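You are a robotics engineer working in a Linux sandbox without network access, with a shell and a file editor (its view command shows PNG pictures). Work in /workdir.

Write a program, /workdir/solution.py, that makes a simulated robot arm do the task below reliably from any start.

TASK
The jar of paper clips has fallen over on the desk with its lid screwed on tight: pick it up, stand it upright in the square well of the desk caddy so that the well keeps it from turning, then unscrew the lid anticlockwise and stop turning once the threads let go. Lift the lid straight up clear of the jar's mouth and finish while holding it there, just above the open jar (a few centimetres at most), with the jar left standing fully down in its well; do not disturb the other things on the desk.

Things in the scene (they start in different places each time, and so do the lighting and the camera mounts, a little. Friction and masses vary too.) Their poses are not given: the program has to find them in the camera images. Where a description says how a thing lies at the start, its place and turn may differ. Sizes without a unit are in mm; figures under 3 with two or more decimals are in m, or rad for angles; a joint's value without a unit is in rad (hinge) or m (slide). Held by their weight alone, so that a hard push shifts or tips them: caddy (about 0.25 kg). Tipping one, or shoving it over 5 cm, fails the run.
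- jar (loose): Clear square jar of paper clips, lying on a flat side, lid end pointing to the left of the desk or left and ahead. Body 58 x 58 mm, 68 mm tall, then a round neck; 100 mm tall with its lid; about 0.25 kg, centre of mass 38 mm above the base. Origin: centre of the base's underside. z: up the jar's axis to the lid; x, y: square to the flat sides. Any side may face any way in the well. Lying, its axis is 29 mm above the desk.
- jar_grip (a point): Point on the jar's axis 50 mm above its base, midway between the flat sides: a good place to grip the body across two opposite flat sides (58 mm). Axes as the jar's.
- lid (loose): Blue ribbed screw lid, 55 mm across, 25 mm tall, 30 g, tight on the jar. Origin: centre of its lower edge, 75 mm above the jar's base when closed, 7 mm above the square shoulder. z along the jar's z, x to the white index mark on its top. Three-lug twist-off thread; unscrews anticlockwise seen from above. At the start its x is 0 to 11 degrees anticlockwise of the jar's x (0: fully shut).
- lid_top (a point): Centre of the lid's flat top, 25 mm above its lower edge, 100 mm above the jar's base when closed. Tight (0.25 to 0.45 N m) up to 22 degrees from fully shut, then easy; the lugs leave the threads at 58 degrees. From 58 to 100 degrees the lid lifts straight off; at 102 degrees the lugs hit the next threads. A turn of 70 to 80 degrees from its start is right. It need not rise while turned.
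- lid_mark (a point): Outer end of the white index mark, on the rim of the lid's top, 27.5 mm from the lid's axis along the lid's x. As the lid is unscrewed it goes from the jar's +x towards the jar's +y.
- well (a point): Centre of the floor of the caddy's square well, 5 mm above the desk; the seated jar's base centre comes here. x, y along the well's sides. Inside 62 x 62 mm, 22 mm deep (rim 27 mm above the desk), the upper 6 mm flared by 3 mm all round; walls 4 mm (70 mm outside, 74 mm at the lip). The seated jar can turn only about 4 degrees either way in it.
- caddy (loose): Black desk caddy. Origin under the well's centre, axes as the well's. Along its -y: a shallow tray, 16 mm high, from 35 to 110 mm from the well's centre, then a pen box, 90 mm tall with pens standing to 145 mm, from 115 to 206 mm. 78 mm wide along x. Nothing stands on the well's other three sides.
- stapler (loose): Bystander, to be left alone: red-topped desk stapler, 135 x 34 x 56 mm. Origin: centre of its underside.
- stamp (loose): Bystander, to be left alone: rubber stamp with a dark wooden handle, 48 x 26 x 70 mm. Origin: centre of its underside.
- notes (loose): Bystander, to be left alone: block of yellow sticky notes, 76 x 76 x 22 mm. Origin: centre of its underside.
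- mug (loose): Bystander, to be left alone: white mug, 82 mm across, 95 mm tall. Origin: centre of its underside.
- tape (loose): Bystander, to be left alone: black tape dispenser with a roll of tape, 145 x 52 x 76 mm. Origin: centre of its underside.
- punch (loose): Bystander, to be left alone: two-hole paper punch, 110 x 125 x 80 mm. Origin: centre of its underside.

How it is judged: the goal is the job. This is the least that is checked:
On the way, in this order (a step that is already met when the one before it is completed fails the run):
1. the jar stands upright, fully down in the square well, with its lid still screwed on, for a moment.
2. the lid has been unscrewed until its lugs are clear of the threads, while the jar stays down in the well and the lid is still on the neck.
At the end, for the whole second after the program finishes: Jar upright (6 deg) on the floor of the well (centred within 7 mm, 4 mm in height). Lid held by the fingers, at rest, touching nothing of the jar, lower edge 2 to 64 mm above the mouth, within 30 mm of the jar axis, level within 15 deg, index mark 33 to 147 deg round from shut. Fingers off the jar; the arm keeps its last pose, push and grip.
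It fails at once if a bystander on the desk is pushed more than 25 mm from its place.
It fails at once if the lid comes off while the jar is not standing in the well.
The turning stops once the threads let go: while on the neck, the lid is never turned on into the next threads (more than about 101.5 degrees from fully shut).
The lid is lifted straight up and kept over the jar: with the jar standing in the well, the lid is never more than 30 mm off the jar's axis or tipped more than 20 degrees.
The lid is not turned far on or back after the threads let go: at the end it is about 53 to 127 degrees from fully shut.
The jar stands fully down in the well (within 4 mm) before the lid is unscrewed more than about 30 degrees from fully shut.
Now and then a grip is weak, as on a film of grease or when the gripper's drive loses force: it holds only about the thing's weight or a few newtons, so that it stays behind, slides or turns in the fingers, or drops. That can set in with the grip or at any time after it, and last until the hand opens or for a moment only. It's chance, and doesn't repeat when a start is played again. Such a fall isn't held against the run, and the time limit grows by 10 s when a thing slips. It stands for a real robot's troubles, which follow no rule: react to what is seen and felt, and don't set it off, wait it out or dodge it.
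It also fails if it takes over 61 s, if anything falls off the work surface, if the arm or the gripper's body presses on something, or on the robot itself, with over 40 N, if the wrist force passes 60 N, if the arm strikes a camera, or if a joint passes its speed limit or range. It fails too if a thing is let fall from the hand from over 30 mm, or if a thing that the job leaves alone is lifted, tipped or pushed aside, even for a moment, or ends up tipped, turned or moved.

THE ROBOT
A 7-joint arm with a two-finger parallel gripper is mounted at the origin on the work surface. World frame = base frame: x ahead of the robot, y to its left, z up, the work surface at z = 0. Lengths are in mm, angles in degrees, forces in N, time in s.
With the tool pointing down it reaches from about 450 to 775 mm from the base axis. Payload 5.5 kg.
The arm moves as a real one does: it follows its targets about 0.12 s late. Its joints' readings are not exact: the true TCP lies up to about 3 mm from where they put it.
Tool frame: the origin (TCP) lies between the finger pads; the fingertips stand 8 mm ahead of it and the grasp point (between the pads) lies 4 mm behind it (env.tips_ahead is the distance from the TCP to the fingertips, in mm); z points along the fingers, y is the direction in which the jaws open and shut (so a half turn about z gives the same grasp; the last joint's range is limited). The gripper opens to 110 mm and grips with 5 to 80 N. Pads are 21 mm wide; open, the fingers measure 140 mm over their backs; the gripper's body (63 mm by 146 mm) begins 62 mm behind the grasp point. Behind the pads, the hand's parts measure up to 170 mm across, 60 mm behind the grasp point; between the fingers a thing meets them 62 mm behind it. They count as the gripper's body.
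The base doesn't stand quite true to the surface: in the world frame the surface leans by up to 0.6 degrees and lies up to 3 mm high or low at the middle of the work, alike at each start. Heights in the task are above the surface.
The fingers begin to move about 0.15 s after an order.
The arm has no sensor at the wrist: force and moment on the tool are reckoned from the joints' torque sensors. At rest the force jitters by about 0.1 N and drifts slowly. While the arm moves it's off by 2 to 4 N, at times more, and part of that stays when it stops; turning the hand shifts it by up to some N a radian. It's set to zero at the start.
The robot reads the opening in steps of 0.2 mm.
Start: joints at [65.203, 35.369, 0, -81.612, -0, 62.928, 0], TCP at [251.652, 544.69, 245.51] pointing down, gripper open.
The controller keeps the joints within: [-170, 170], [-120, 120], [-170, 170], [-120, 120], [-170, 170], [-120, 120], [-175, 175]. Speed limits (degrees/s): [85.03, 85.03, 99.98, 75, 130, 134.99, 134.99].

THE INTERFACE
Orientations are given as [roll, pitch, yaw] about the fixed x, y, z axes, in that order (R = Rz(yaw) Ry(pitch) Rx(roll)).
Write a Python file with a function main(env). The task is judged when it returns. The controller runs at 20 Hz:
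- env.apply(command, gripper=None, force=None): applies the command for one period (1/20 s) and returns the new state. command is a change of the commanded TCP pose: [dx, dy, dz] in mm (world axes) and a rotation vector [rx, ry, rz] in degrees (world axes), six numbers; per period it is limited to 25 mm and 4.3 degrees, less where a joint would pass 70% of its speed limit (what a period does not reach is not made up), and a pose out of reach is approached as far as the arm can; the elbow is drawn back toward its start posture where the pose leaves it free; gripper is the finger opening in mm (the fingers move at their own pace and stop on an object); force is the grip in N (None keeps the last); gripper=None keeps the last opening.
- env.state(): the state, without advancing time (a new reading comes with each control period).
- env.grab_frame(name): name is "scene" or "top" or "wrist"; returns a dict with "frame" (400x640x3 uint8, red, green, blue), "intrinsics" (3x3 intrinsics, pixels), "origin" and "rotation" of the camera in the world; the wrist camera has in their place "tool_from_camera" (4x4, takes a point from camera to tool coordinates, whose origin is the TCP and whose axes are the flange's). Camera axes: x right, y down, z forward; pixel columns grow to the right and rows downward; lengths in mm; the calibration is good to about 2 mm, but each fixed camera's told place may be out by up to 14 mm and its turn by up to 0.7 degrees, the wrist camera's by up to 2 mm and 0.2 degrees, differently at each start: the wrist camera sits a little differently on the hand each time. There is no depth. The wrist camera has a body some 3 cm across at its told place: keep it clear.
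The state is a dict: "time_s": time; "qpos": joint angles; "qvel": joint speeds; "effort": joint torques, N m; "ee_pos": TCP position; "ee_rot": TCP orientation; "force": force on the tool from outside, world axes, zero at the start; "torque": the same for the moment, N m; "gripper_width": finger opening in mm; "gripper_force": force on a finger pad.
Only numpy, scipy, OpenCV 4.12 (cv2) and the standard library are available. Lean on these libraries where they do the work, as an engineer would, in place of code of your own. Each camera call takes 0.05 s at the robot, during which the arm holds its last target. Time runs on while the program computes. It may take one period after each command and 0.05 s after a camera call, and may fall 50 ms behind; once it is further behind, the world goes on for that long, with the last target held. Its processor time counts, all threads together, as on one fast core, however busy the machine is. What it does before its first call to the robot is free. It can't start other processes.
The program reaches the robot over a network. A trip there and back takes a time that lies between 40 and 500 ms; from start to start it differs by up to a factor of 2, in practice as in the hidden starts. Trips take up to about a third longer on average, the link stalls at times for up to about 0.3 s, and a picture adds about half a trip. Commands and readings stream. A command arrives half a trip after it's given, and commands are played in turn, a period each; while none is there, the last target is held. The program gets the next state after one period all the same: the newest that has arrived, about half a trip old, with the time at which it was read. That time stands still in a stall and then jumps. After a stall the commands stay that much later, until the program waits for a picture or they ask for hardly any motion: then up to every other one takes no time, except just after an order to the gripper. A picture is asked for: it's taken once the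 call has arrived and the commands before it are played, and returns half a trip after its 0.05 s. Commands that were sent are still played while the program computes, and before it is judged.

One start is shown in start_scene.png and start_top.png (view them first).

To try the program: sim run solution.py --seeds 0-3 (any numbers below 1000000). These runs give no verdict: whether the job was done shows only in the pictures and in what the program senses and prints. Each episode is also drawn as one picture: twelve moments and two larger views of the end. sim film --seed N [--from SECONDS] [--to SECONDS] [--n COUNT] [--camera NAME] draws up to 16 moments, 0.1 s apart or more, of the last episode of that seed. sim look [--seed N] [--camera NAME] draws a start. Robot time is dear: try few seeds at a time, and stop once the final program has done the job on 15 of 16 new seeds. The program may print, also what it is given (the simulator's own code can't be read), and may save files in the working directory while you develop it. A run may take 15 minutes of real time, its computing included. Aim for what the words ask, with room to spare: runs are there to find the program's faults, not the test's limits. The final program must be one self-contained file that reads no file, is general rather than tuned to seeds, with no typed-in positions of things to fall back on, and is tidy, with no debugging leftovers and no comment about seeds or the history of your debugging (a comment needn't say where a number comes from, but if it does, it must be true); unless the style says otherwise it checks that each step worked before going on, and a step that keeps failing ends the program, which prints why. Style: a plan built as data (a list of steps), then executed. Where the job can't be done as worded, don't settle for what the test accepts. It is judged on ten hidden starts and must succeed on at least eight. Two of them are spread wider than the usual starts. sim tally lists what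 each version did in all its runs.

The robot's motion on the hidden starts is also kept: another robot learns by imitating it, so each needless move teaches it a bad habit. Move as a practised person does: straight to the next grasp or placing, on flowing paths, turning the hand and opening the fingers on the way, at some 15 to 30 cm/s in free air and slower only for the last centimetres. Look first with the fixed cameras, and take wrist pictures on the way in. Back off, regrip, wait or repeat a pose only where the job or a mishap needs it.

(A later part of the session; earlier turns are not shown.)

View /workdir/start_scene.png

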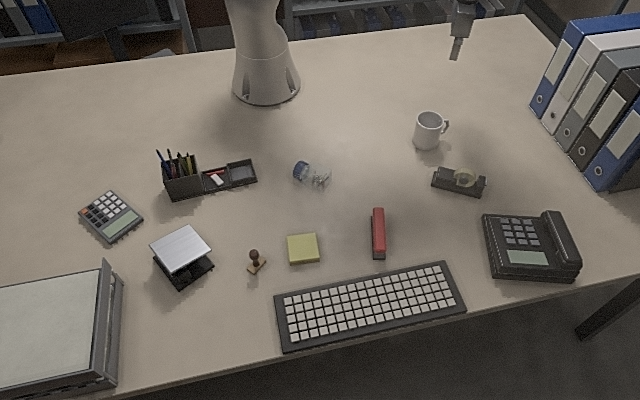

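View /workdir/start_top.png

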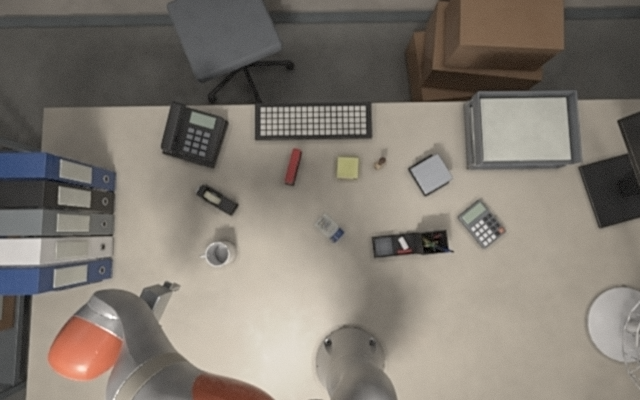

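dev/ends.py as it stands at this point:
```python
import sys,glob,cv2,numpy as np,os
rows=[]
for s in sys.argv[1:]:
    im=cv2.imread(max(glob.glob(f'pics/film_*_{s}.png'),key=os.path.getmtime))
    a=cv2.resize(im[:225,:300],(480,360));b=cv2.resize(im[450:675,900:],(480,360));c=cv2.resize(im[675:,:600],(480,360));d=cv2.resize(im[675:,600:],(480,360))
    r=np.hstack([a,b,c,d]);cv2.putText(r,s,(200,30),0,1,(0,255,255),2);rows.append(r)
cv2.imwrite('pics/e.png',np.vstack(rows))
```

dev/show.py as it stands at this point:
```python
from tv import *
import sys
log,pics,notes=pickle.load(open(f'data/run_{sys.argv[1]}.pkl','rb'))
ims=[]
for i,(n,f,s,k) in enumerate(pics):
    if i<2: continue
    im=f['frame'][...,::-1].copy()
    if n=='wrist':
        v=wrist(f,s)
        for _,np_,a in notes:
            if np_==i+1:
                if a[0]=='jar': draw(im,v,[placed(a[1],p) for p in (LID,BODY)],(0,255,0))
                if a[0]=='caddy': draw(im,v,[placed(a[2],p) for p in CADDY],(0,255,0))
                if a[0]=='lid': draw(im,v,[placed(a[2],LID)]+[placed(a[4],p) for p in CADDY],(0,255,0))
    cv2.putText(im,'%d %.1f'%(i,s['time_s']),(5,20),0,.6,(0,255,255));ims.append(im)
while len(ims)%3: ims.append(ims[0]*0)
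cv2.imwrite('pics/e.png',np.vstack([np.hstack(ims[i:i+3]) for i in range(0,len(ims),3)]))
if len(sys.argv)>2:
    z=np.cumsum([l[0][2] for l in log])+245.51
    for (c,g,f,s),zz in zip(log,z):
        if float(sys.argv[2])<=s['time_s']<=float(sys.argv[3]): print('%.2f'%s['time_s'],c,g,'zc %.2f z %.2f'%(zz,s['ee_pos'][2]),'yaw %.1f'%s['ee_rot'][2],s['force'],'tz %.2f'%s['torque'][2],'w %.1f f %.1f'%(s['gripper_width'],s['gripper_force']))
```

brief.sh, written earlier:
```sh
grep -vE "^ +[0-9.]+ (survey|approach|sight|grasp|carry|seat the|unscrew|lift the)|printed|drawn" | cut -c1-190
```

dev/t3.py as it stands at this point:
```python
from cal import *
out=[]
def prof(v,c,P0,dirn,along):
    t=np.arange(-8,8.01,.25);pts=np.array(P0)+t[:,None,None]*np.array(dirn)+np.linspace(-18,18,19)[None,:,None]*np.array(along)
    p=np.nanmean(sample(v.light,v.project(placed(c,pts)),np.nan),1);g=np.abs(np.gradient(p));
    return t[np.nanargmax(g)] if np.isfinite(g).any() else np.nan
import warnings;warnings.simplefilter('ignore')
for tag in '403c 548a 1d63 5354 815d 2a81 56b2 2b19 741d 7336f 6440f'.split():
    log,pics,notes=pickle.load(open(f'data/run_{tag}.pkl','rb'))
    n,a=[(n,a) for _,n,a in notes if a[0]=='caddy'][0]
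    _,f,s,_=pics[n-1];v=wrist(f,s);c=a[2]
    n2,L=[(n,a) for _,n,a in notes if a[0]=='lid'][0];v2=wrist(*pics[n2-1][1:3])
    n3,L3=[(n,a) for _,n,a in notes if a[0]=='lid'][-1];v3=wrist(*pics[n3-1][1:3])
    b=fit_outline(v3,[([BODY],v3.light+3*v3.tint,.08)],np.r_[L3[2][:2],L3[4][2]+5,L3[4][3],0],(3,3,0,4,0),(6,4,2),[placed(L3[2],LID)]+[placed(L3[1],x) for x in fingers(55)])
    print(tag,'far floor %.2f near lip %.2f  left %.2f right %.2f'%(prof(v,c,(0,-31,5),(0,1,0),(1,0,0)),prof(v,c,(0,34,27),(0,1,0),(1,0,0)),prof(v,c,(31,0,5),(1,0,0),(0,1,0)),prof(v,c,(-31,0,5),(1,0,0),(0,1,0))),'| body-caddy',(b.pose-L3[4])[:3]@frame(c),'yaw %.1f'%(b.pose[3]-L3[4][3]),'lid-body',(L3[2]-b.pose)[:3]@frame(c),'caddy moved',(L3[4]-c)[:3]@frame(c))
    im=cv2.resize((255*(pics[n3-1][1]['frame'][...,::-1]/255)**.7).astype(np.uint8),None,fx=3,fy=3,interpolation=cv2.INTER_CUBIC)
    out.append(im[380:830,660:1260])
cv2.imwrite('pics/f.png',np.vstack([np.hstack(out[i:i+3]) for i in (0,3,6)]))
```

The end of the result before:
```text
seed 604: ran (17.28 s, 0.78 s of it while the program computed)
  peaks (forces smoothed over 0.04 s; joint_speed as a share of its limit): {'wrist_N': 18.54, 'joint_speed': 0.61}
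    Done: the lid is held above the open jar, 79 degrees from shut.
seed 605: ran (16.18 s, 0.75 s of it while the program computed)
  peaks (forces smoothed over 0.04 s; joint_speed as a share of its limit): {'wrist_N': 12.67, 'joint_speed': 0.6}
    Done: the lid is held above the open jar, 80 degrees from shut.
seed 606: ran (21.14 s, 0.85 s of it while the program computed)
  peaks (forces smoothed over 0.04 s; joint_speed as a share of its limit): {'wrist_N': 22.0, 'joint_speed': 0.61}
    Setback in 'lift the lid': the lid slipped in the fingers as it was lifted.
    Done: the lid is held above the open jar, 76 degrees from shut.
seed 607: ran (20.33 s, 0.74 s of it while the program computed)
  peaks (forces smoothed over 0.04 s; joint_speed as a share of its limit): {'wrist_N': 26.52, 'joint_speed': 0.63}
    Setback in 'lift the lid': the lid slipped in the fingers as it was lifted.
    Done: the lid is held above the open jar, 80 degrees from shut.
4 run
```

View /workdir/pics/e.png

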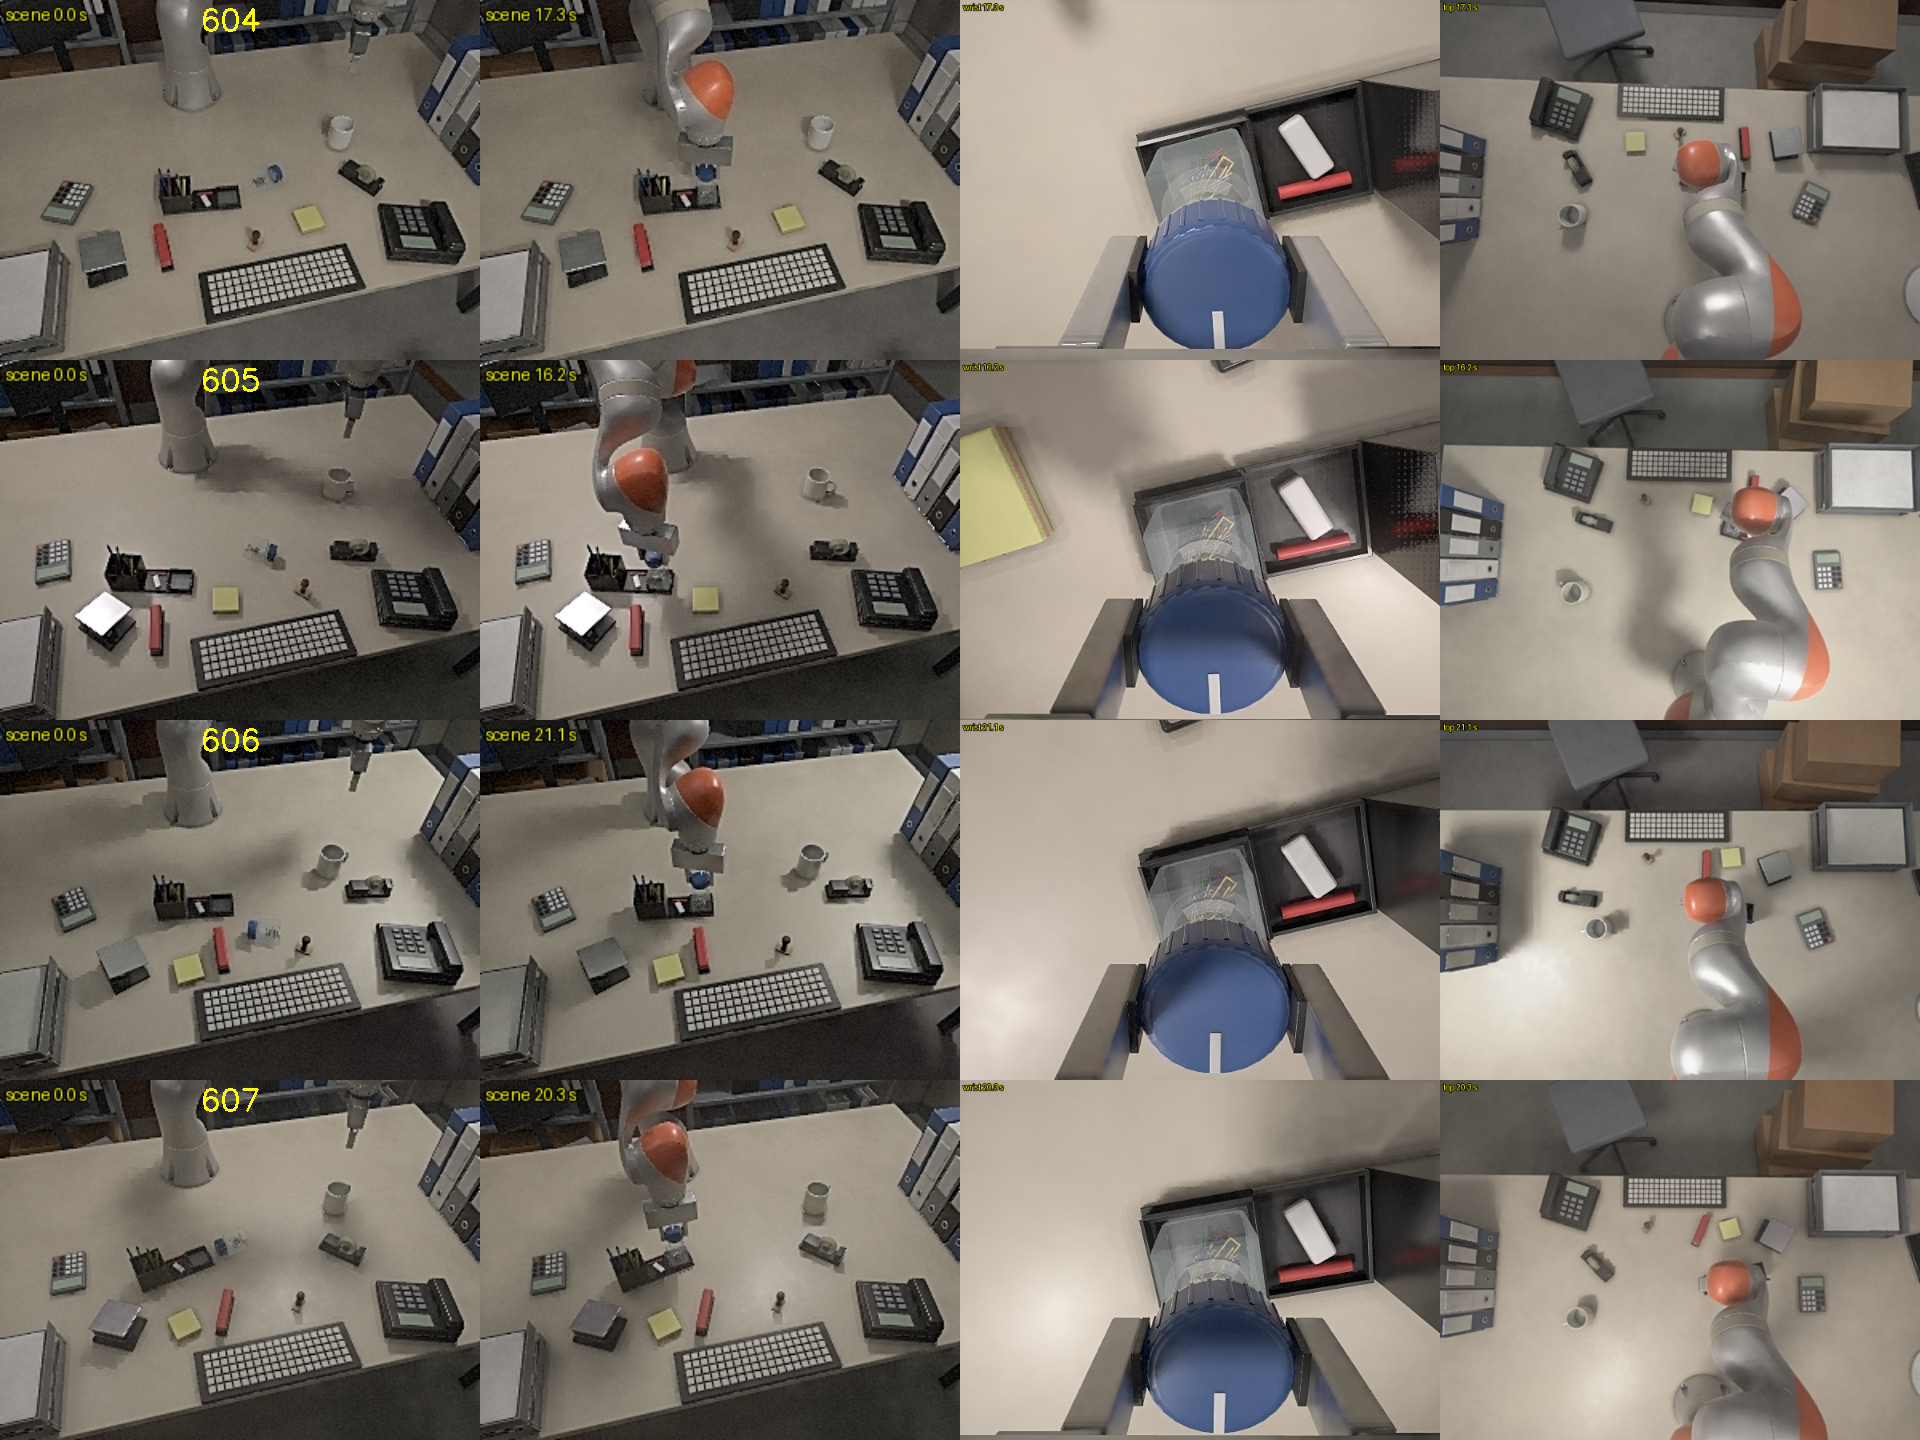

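```bash
cd /workdir; a=$(sim film --seed 606 --from 14.2 --to 19.6 --n 12 --camera wrist | sed 's/picture: //'); b=$(sim film --seed 607 --from 13.2 --to 18.8 --n 12 --camera wrist| sed 's/picture: //'); python3 -c "
import cv2,numpy as np
cv2.imwrite('pics/f.png',np.vstack([cv2.imread('$a'),cv2.imread('$b')]))"
```

View /workdir/pics/f.png

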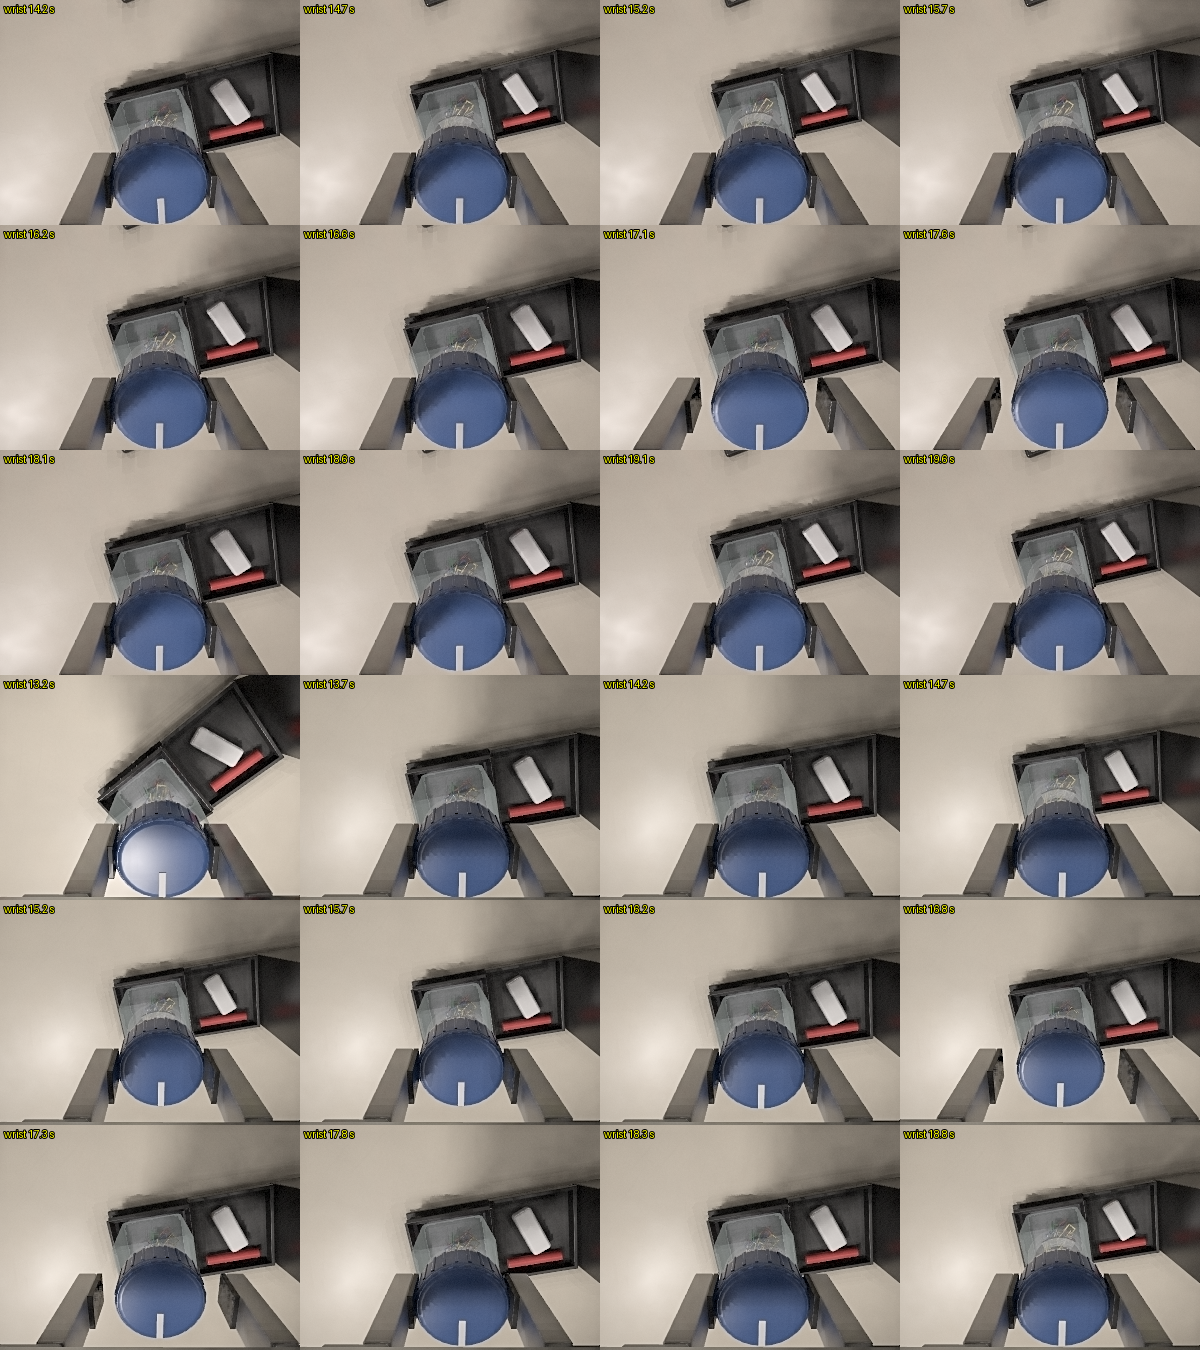

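```bash
cd /workdir; sim run solution.py --seeds 608-611 | grep -vE "printed|drawn"; python3 dev/ends.py 608 609 610 611
```

View /workdir/pics/e.png

```text
seed 608: ran (16.42 s, 0.69 s of it while the program computed)
  peaks (forces smoothed over 0.04 s; joint_speed as a share of its limit): {'wrist_N': 19.5, 'joint_speed': 0.61}
    Done: the lid is held above the open jar, 80 degrees from shut.
seed 609: ran (17.54 s, 0.74 s of it while the program computed)
  peaks (forces smoothed over 0.04 s; joint_speed as a share of its limit): {'wrist_N': 24.03, 'joint_speed': 0.62}
    Done: the lid is held above the open jar, 79 degrees from shut.
seed 610: ran (17.87 s, 0.73 s of it while the program computed)
  peaks (forces smoothed over 0.04 s; joint_speed as a share of its limit): {'wrist_N': 23.1, 'joint_speed': 0.61}
    Done: the lid is held above the open jar, 79 degrees from shut.
seed 611: ran (22.55 s, 1.2 s of it while the program computed)
  peaks (forces smoothed over 0.04 s; joint_speed as a share of its limit): {'wrist_N': 22.43, 'joint_speed': 0.6}
    Setback in 'seat the jar': the jar did not go down into the well.
    Setback in 'grasp the lid': the fingers have no firm hold of the lid.
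    Done: the lid is held above the open jar, 79 degrees from shut.
4 run
```

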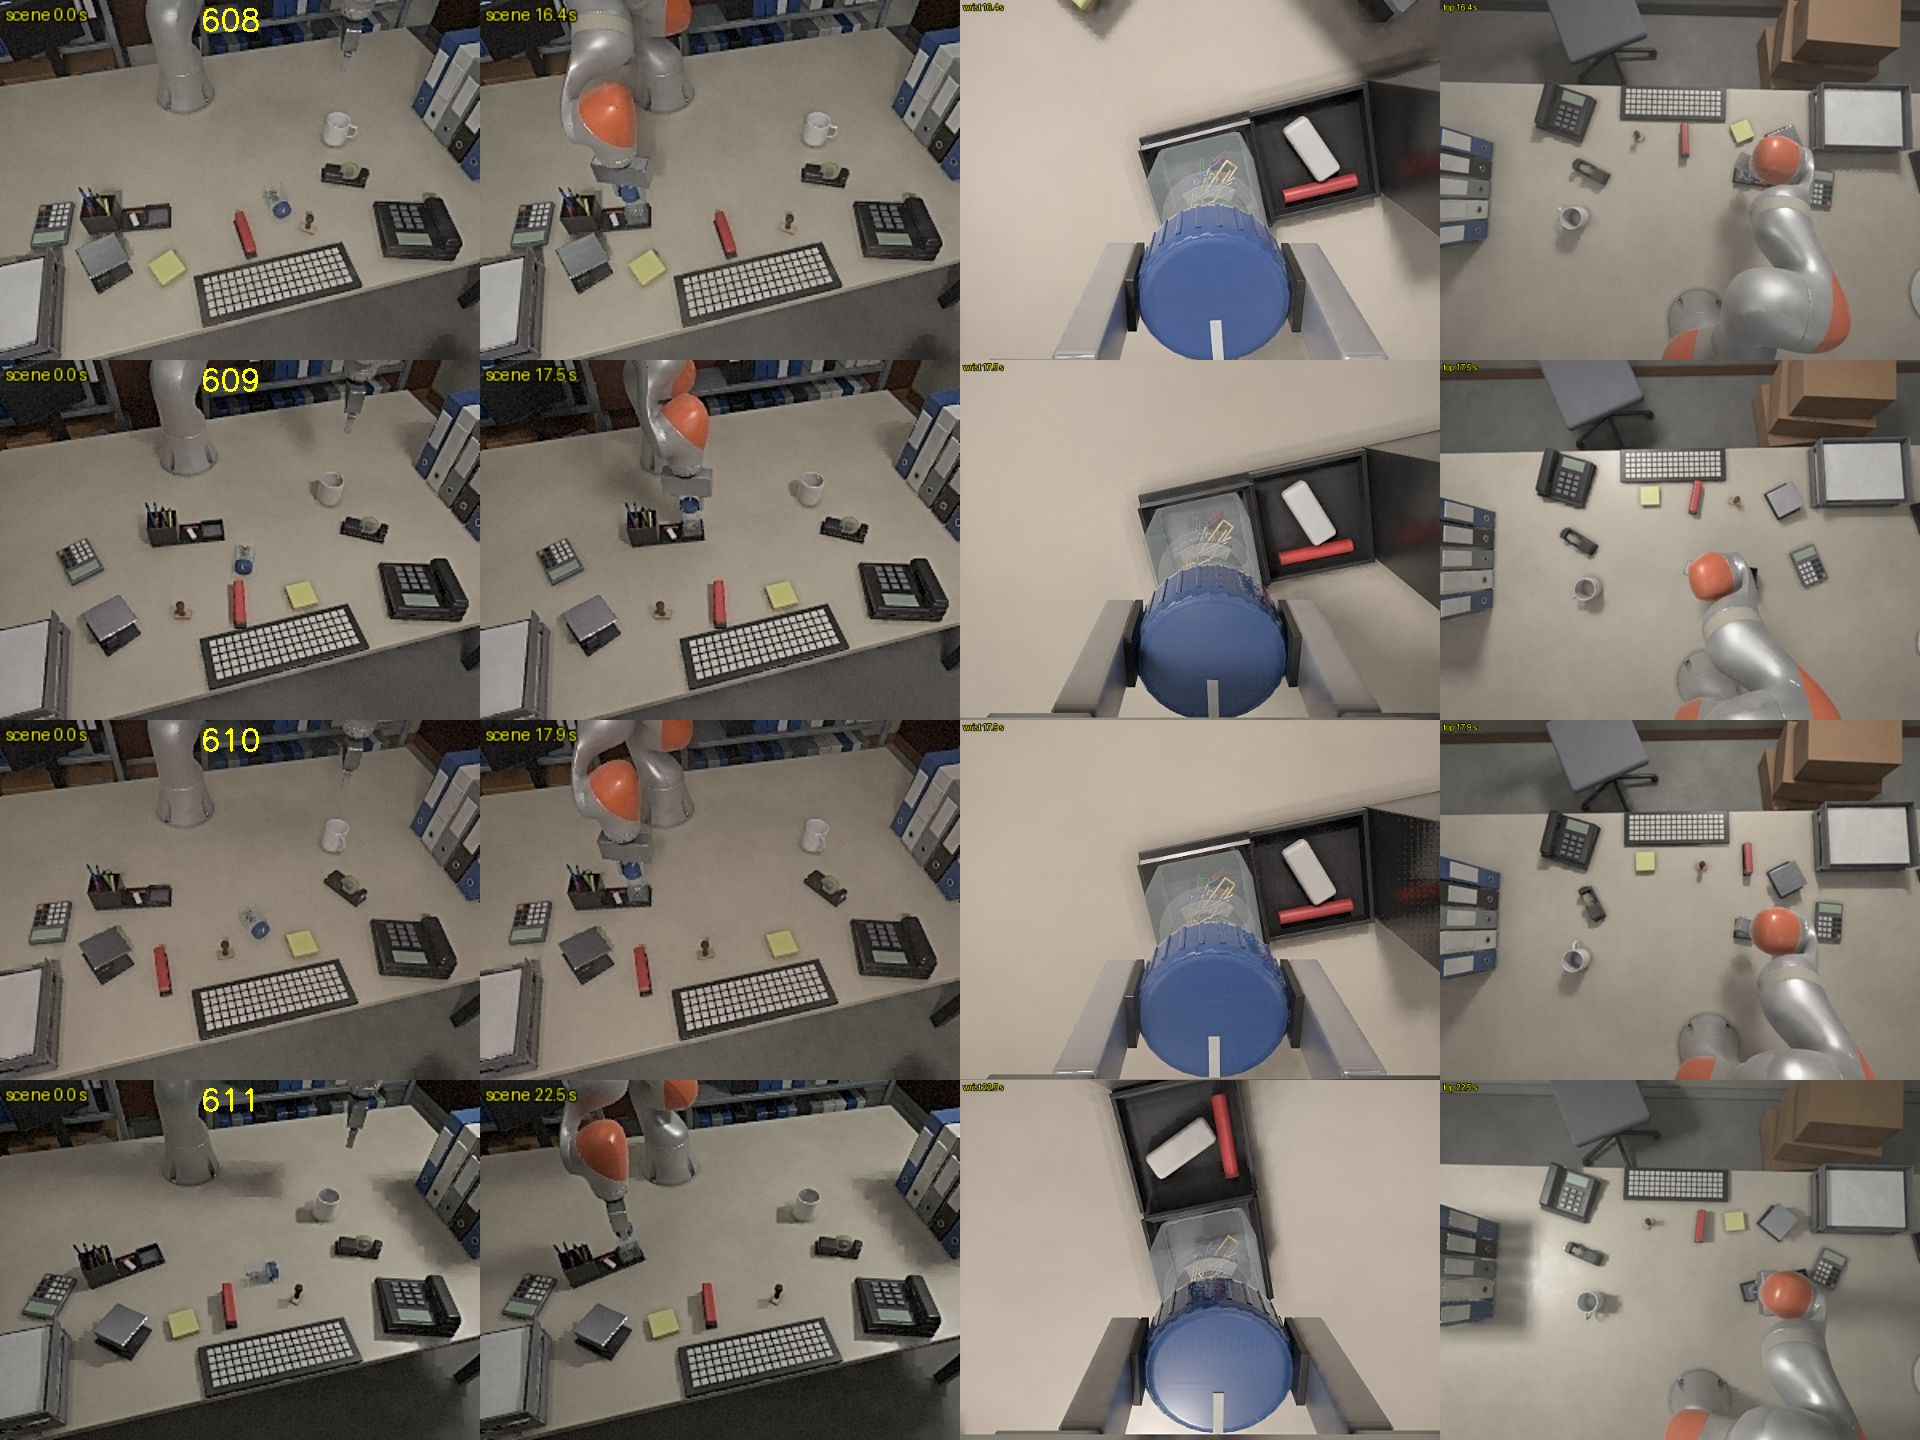

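```bash
cd /workdir; sim run dev/trial.py --seeds 611 | sh dev/brief.sh | tee /tmp/o.txt; python3 dev/show.py $(grep TAG /tmp/o.txt | awk '{print $2}')
```

View /workdir/pics/e.png

```text
seed 611: ran (17.84 s, 0.93 s of it while the program computed)
  peaks (forces smoothed over 0.04 s; joint_speed as a share of its limit): {'wrist_N': 20.24, 'joint_speed': 0.6}
     0.28 route [  55.   102.8    0.  -168.2  130. ] {'cost': 10.6, 'T': 8.8, 'room': 20.7, 'gap': 18.9, 'n': 54.0, 'm': 16.0}
     3.30 jar [617.6  91.3  29.   95.4  90. ] 0.94 0.58 0.11
     3.30 route [  60.    95.4    0.  -168.2  130. ] {'cost': 8.1, 'T': 6.7, 'room': 16.3, 'gap': 19.0, 'n': 54.0, 'm': 16.0}
     8.72 held [ 623.3 -156.9  115.8 -168.2   33. ] 0.44 0.25 0.07 [-7.1  1.8  7.8 -0.   0. ] [ 2.1  0.6  3.2 -0.   2. ] 0.46
     8.72 held [ 619.1 -159.5  103.6 -168.2   32.1] 1.0 0.62 0.48 [-11.3  -0.9  -4.5   0.   -0.9]
     8.72 tilt [-11.3  -0.9  -4.5   0.   -0.9] 1.0
     8.72 caddy [ 454.3 -195.2    0.    11.8    0. ] [ 449.  -200.1    2.1   12.7   -0. ] 0.96 0.88 0.15
    11.10 seat True [-0.   0.   3.4 -0.  -0. ] [ 5.   5.  11.8] [0. 0. 0.]
    13.35 lid [ 447.8 -200.3   96.6 -167.4   -0. ] [ 448.7 -199.4    9.5 -167.4   -0. ] 0.76 [ 450.4 -200.6    5.5   12.6   -0. ] 0.97 0.74 0.1
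    13.35 turned 4.0 [-1.1 -0.7 -1.1] 4.0
    15.22 lid [ 448.9 -201.2   96.7  -91.4   -0. ] [ 448.2 -200.5    9.9  -91.4    0. ] 0.68 [ 444.7 -206.     5.5   16.2    0. ] 0.51 0.32 0.2
    15.22 turned 79.97 [-0.7 -0.8 -0.8] 79.97
    16.43 lid [ 448.9 -201.2  138.6  -91.4   -0. ] [ 448.1 -199.8   51.3  -91.4    0. ] 0.76 [ 445.4 -201.8    5.5   13.8   -0. ] 0.61 0.39 0.19
    16.43 turned 80.0 [-1.3 -0.9 -1.3] 80.0
    16.43 body 0.43 0.81
    Done: the lid is held above the open jar, 80 degrees from shut.
    TAG 93ed
1 run
```

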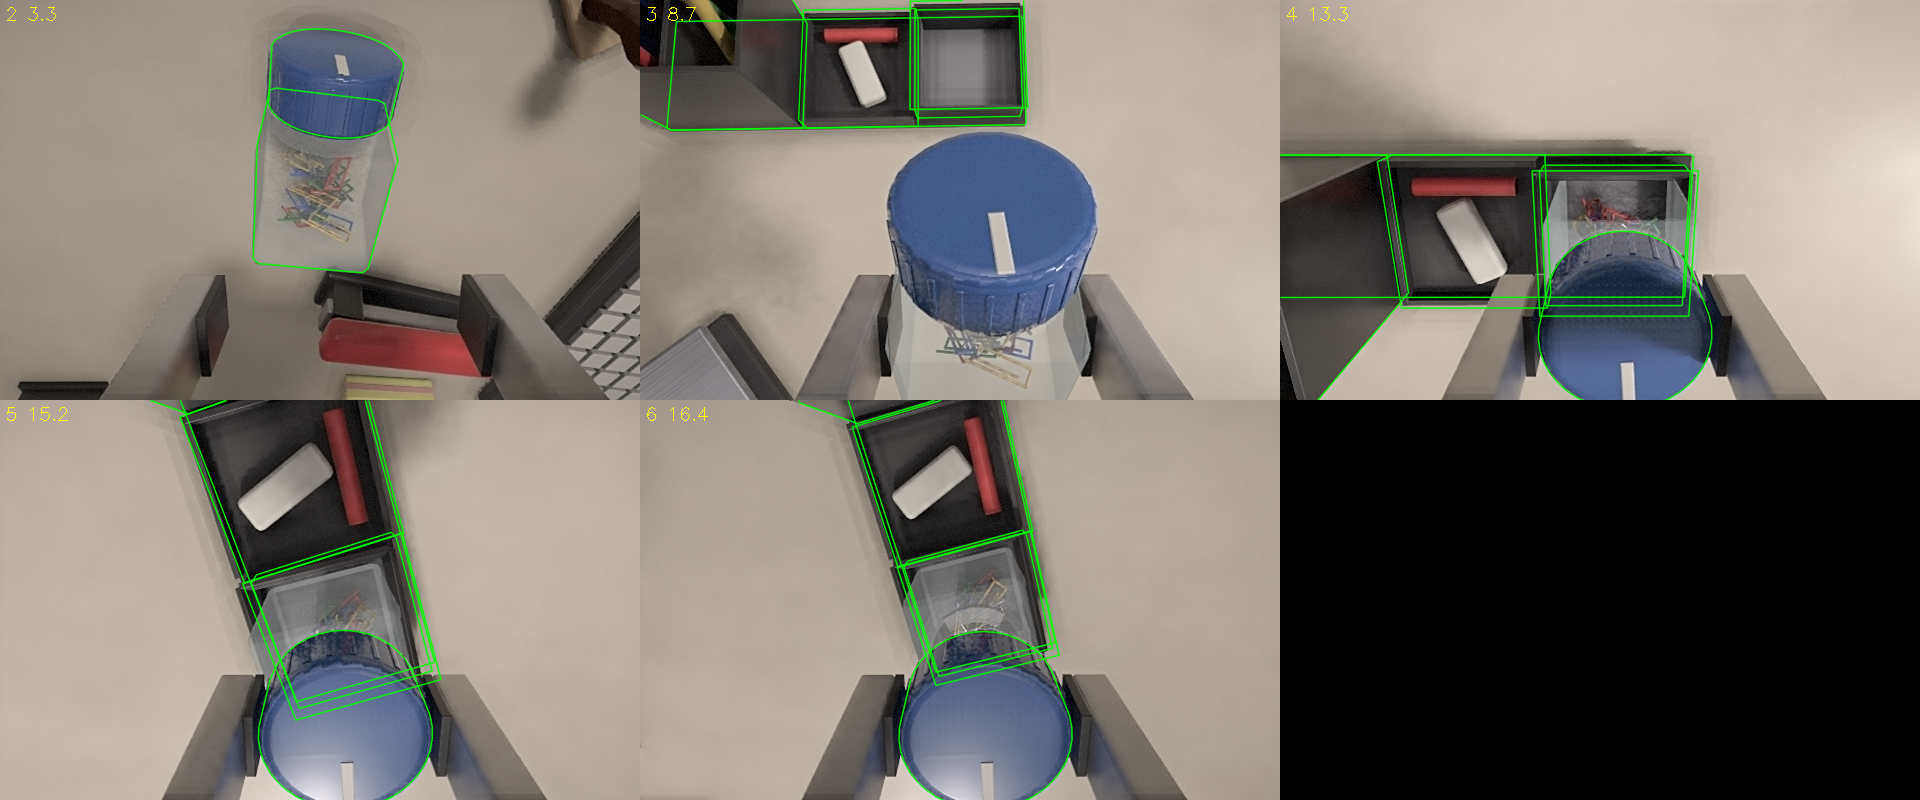

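```bash
cd /workdir; sim run solution.py --seeds 612-615 | grep -vE "printed|drawn"; python3 dev/ends.py 612 613 614 615; md5sum solution.py; sim tally | tail -24 | cut -c1-175
```

View /workdir/pics/e.png

```text
seed 612: ran (16.06 s, 0.76 s of it while the program computed)
  peaks (forces smoothed over 0.04 s; joint_speed as a share of its limit): {'wrist_N': 14.93, 'joint_speed': 0.61}
    Done: the lid is held above the open jar, 78 degrees from shut.
seed 613: ran (16.16 s, 0.72 s of it while the program computed)
  peaks (forces smoothed over 0.04 s; joint_speed as a share of its limit): {'wrist_N': 17.5, 'joint_speed': 0.61}
    Done: the lid is held above the open jar, 80 degrees from shut.
seed 614: ran (16.74 s, 0.82 s of it while the program computed)
  peaks (forces smoothed over 0.04 s; joint_speed as a share of its limit): {'wrist_N': 19.88, 'joint_speed': 0.6}
    Done: the lid is held above the open jar, 81 degrees from shut.
seed 615: ran (17.35 s, 0.76 s of it while the program computed)
  peaks (forces smoothed over 0.04 s; joint_speed as a share of its limit): {'wrist_N': 21.51, 'joint_speed': 0.61}
    Done: the lid is held above the open jar, 79 degrees from shut.
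4 run
74ed0873400d52b0a1e775298f3afa4b  solution.py
versions 1-20: 49 runs
version 21, dev/trial.py: 1 runs, on seeds 106; peak wrist force 22 N, highest fall 0 mm, largest shift of a thing to be left alone 0 mm
version 22, solution.py: 8 runs, on seeds 200-207; peak wrist force 23 N, highest fall 0 mm, largest shift of a thing to be left alone 0 mm
version 23, dev/trial.py: 1 runs, on seeds 207; peak wrist force 23 N, highest fall 0 mm, largest shift of a thing to be left alone 0 mm
version 24, dev/trial.py: 1 runs, on seeds 207; peak wrist force 24 N, highest fall 0 mm, largest shift of a thing to be left alone 0 mm
version 25, solution.py: 4 runs, on seeds 300-303; peak wrist force 64 N, highest fall 1 mm, largest shift of a thing to be left alone 0 mm
version 26, dev/t302.py: 1 runs, on seeds 302; peak wrist force 25 N, highest fall 1 mm, largest shift of a thing to be left alone 0 mm
version 27, dev/trial.py: 2 runs, on seeds 302,406; peak wrist force 22 N, highest fall 1 mm, largest shift of a thing to be left alone 0 mm
version 28, solution.py: 8 runs, on seeds 400-407; peak wrist force 23 N, highest fall 1 mm, largest shift of a thing to be left alone 0 mm
version 29, dev/trial.py: 3 runs, on seeds 406,501-502; peak wrist force 23 N, highest fall 1 mm, largest shift of a thing to be left alone 0 mm
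version 30, solution.py: 4 runs, on seeds 500-503; peak wrist force 20 N, highest fall 0 mm, largest shift of a thing to be left alone 0 mm
version 31, solution.py as it stands: 16 runs, on seeds 600-615; peak wrist force 26 N, highest fall 2 mm, largest shift of a thing to be left alone 0 mm
version 32, dev/trial.py: 1 runs, on seeds 611; peak wrist force 20 N, highest fall 0 mm, largest shift of a thing to be left alone 0 mm
```

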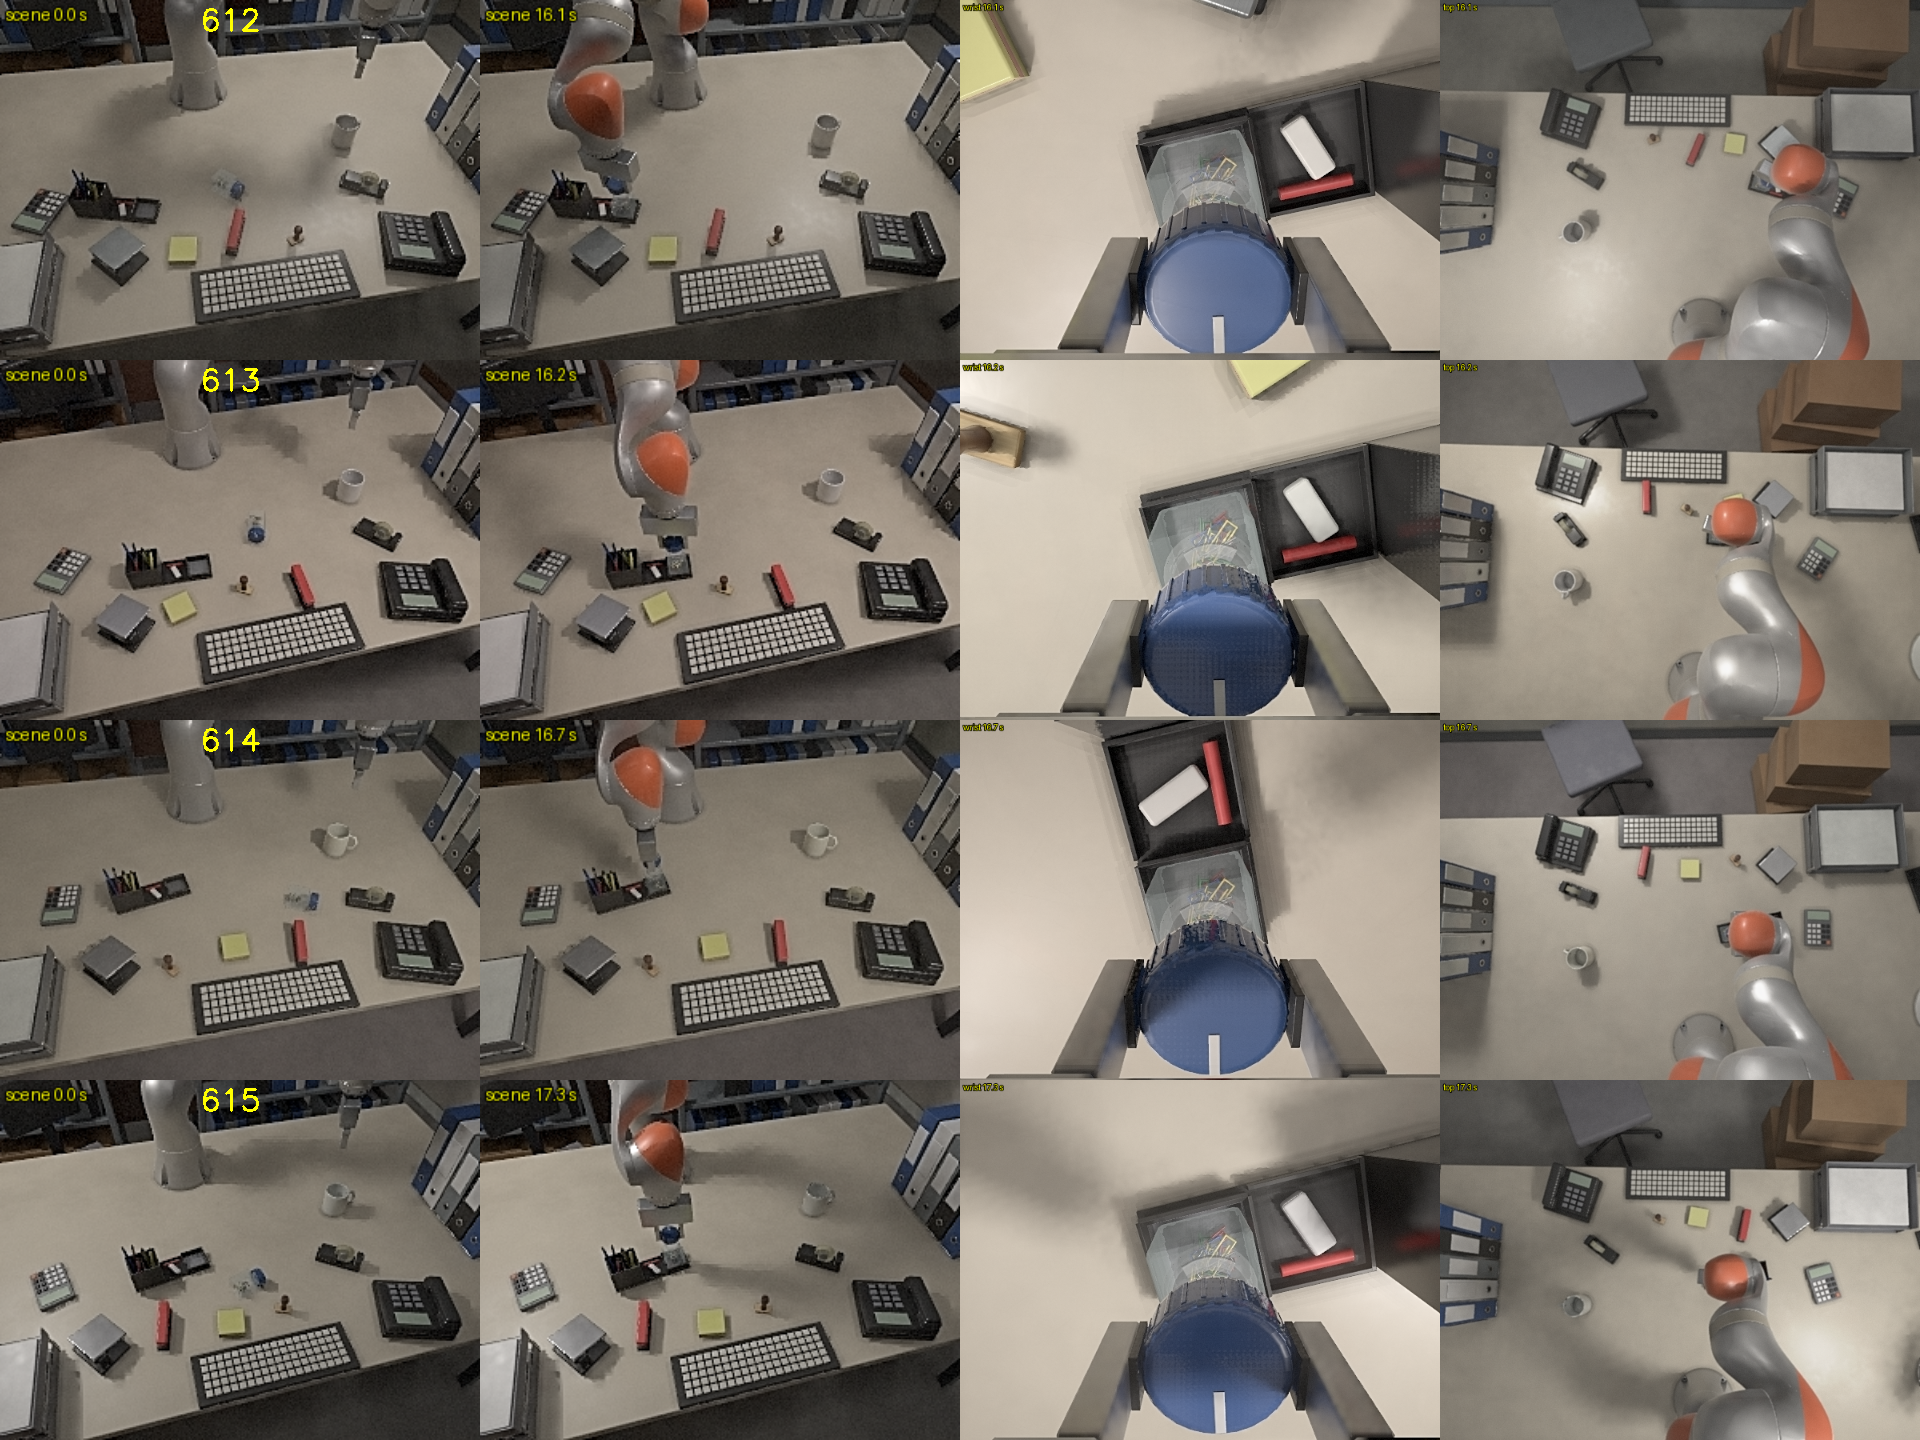

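```bash
cd /workdir; python3 - <<'E'
import ast,re,collections
s=open('solution.py').read();t=ast.parse(s)
used=collections.Counter([n.id for n in ast.walk(t) if isinstance(n,ast.Name) and isinstance(n.ctx,ast.Load)]+[n.attr for n in ast.walk(t) if isinstance(n,ast.Attribute) and isinstance(n.ctx,ast.Load)])
defs=[n.name for n in ast.walk(t) if isinstance(n,(ast.FunctionDef,ast.ClassDef))]+[n.id for n in ast.walk(t) if isinstance(n,ast.Name) and isinstance(n.ctx,ast.Store)]+[n.attr for n in ast.walk(t) if isinstance(n,ast.Attribute) and isinstance(n.ctx,ast.Store)]
print('unused',sorted({d for d in defs if not used[d]}));print(len(s.splitlines()),'lines', re.findall(r'.*(?:open\(|print\(|LOG|DEBUG).*',s))
E
grep -nE "(^|  )# " solution.py | cut -c1-170
```

```text
unused ['_', '__init__', 'main']
1246 lines ['                print(f"Stopped: could not {step.name}: {setback}.")', '            print(f"Setback in \'{step.name}\': {setback}.")', '    print(f"Done: the lid is held above the open jar, {job.turned:.0f} degrees from shut.")']
67:# ---------------------------------------------------------------- geometry
109:MARK_START = 7.25  # the white mark runs from this far from the lid's axis to its rim
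113:# Shapes, as the cameras see them, are unions of convex parts, each given by its corners.
131:# ---------------------------------------------------------------- vision
149:        self.black = -np.log(np.clip(self.light, 0.12, 0.7)) / 3  # black things far outweigh shadows
152:        self.lid = blue - 1.7 * red  # blue or dark: the lid's glossy side shows little colour
201:# support: the share of the visible outline that lies near an edge; closeness: the same, counting
202:# only what lies right on one; doubt: in x or y, in mm.
485:    error = MARK_START - 1.6 * per_degree - start  # the more aslant the view, the sooner it seems to begin
533:# ---------------------------------------------------------------- the arm
541:ELBOW_PULL = np.array([0, 0.5, 0.5, 0.5, 0.5, 0.5, 0])  # per second, towards the start posture
595:        self.last_held = None  # the last place where the jar can have been between the fingers
689:# ---------------------------------------------------------------- routes
691:GRASP_POINT = np.array([0.0, 0.0, 4.0])     # in the hand's frame
692:JAR_GRIP = np.array([0.0, 0.0, 52.0])       # in the jar's frame
693:LID_GRIP = LID_BOTTOM + 11.0                # height of the TCP above the jar's base
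694:JAR_IN_VIEW = np.array([25.0, 0.0, -85.0])  # where, in the hand's frame, things are looked at
696:WELL_IN_SIDE_VIEW = np.array([66.0, 0.0, -200.0])  # from a side, the range needs the far wall too
698:HOVER = WELL_RIM - WELL_FLOOR + 8.0         # height above its seat from which the jar goes straight down
700:# Balls (x, y, z, radius) in the hand's frame: fingers, body, camera, flange and wrist.
706:# lean: the hand's angle to the jar's axis; pick_yaw and place_yaw: the hand's yaw at either end;
707:# swivel: a turn of the jar on the desk first, for when it can't be stood up as it lies;
708:# height: how high the carry arches.
820:    spare[:, -9:, 3] = np.inf  # over the lid the elbow's bend is the same for every route
840:# ---------------------------------------------------------------- the job
842:FIRM = 45.0           # grip for carrying and turning
843:LIGHT = 20.0          # grip for entering the well: the jar slides before the wrist is strained
844:GENTLE = 12.0         # grip for touching down
845:PRESS = 0.75          # mm of push into the lid, so that the desk's friction holds the caddy
846:LID_FREE = 80.0       # from fully shut, midway between leaving the threads and meeting the next
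874:        self.first_spot = None  # where the jar lay at the start, once the wrist camera has seen it
875:        self.shut = None        # the mark's direction from the caddy's x with the lid fully shut
876:        self.turned = 5.5       # how far the lid is from fully shut: 0 to 11 at the start
877:        self.seated = False     # whether the jar has been seen standing free in the well
878:        self.lid = None         # the lid as last seen, as the pose of a jar that it would close
879:        self.aim = np.array([1.2, 0.0, 0.0])  # past the well's centre, as the jar's base tends to fall short
881:    # -- sensing
957:        if mark is not None:  # where glare hides the mark, the lid is taken to have turned with the hand
979:    # -- the steps of the plan
1002:            # The top camera's error is much the same for everything that it saw.
1087:            self.aim[:2] += np.clip(0.4 * snag @ heading, -1.5, 1.5)[:2]  # next time, away from the wall that pushed
1091:        self.jar = self.lid = np.r_[self.jar[:4], 0]  # let go, it stands upright
1140:    # -- the steps of the remedies
1195:# ---------------------------------------------------------------- the plan
```

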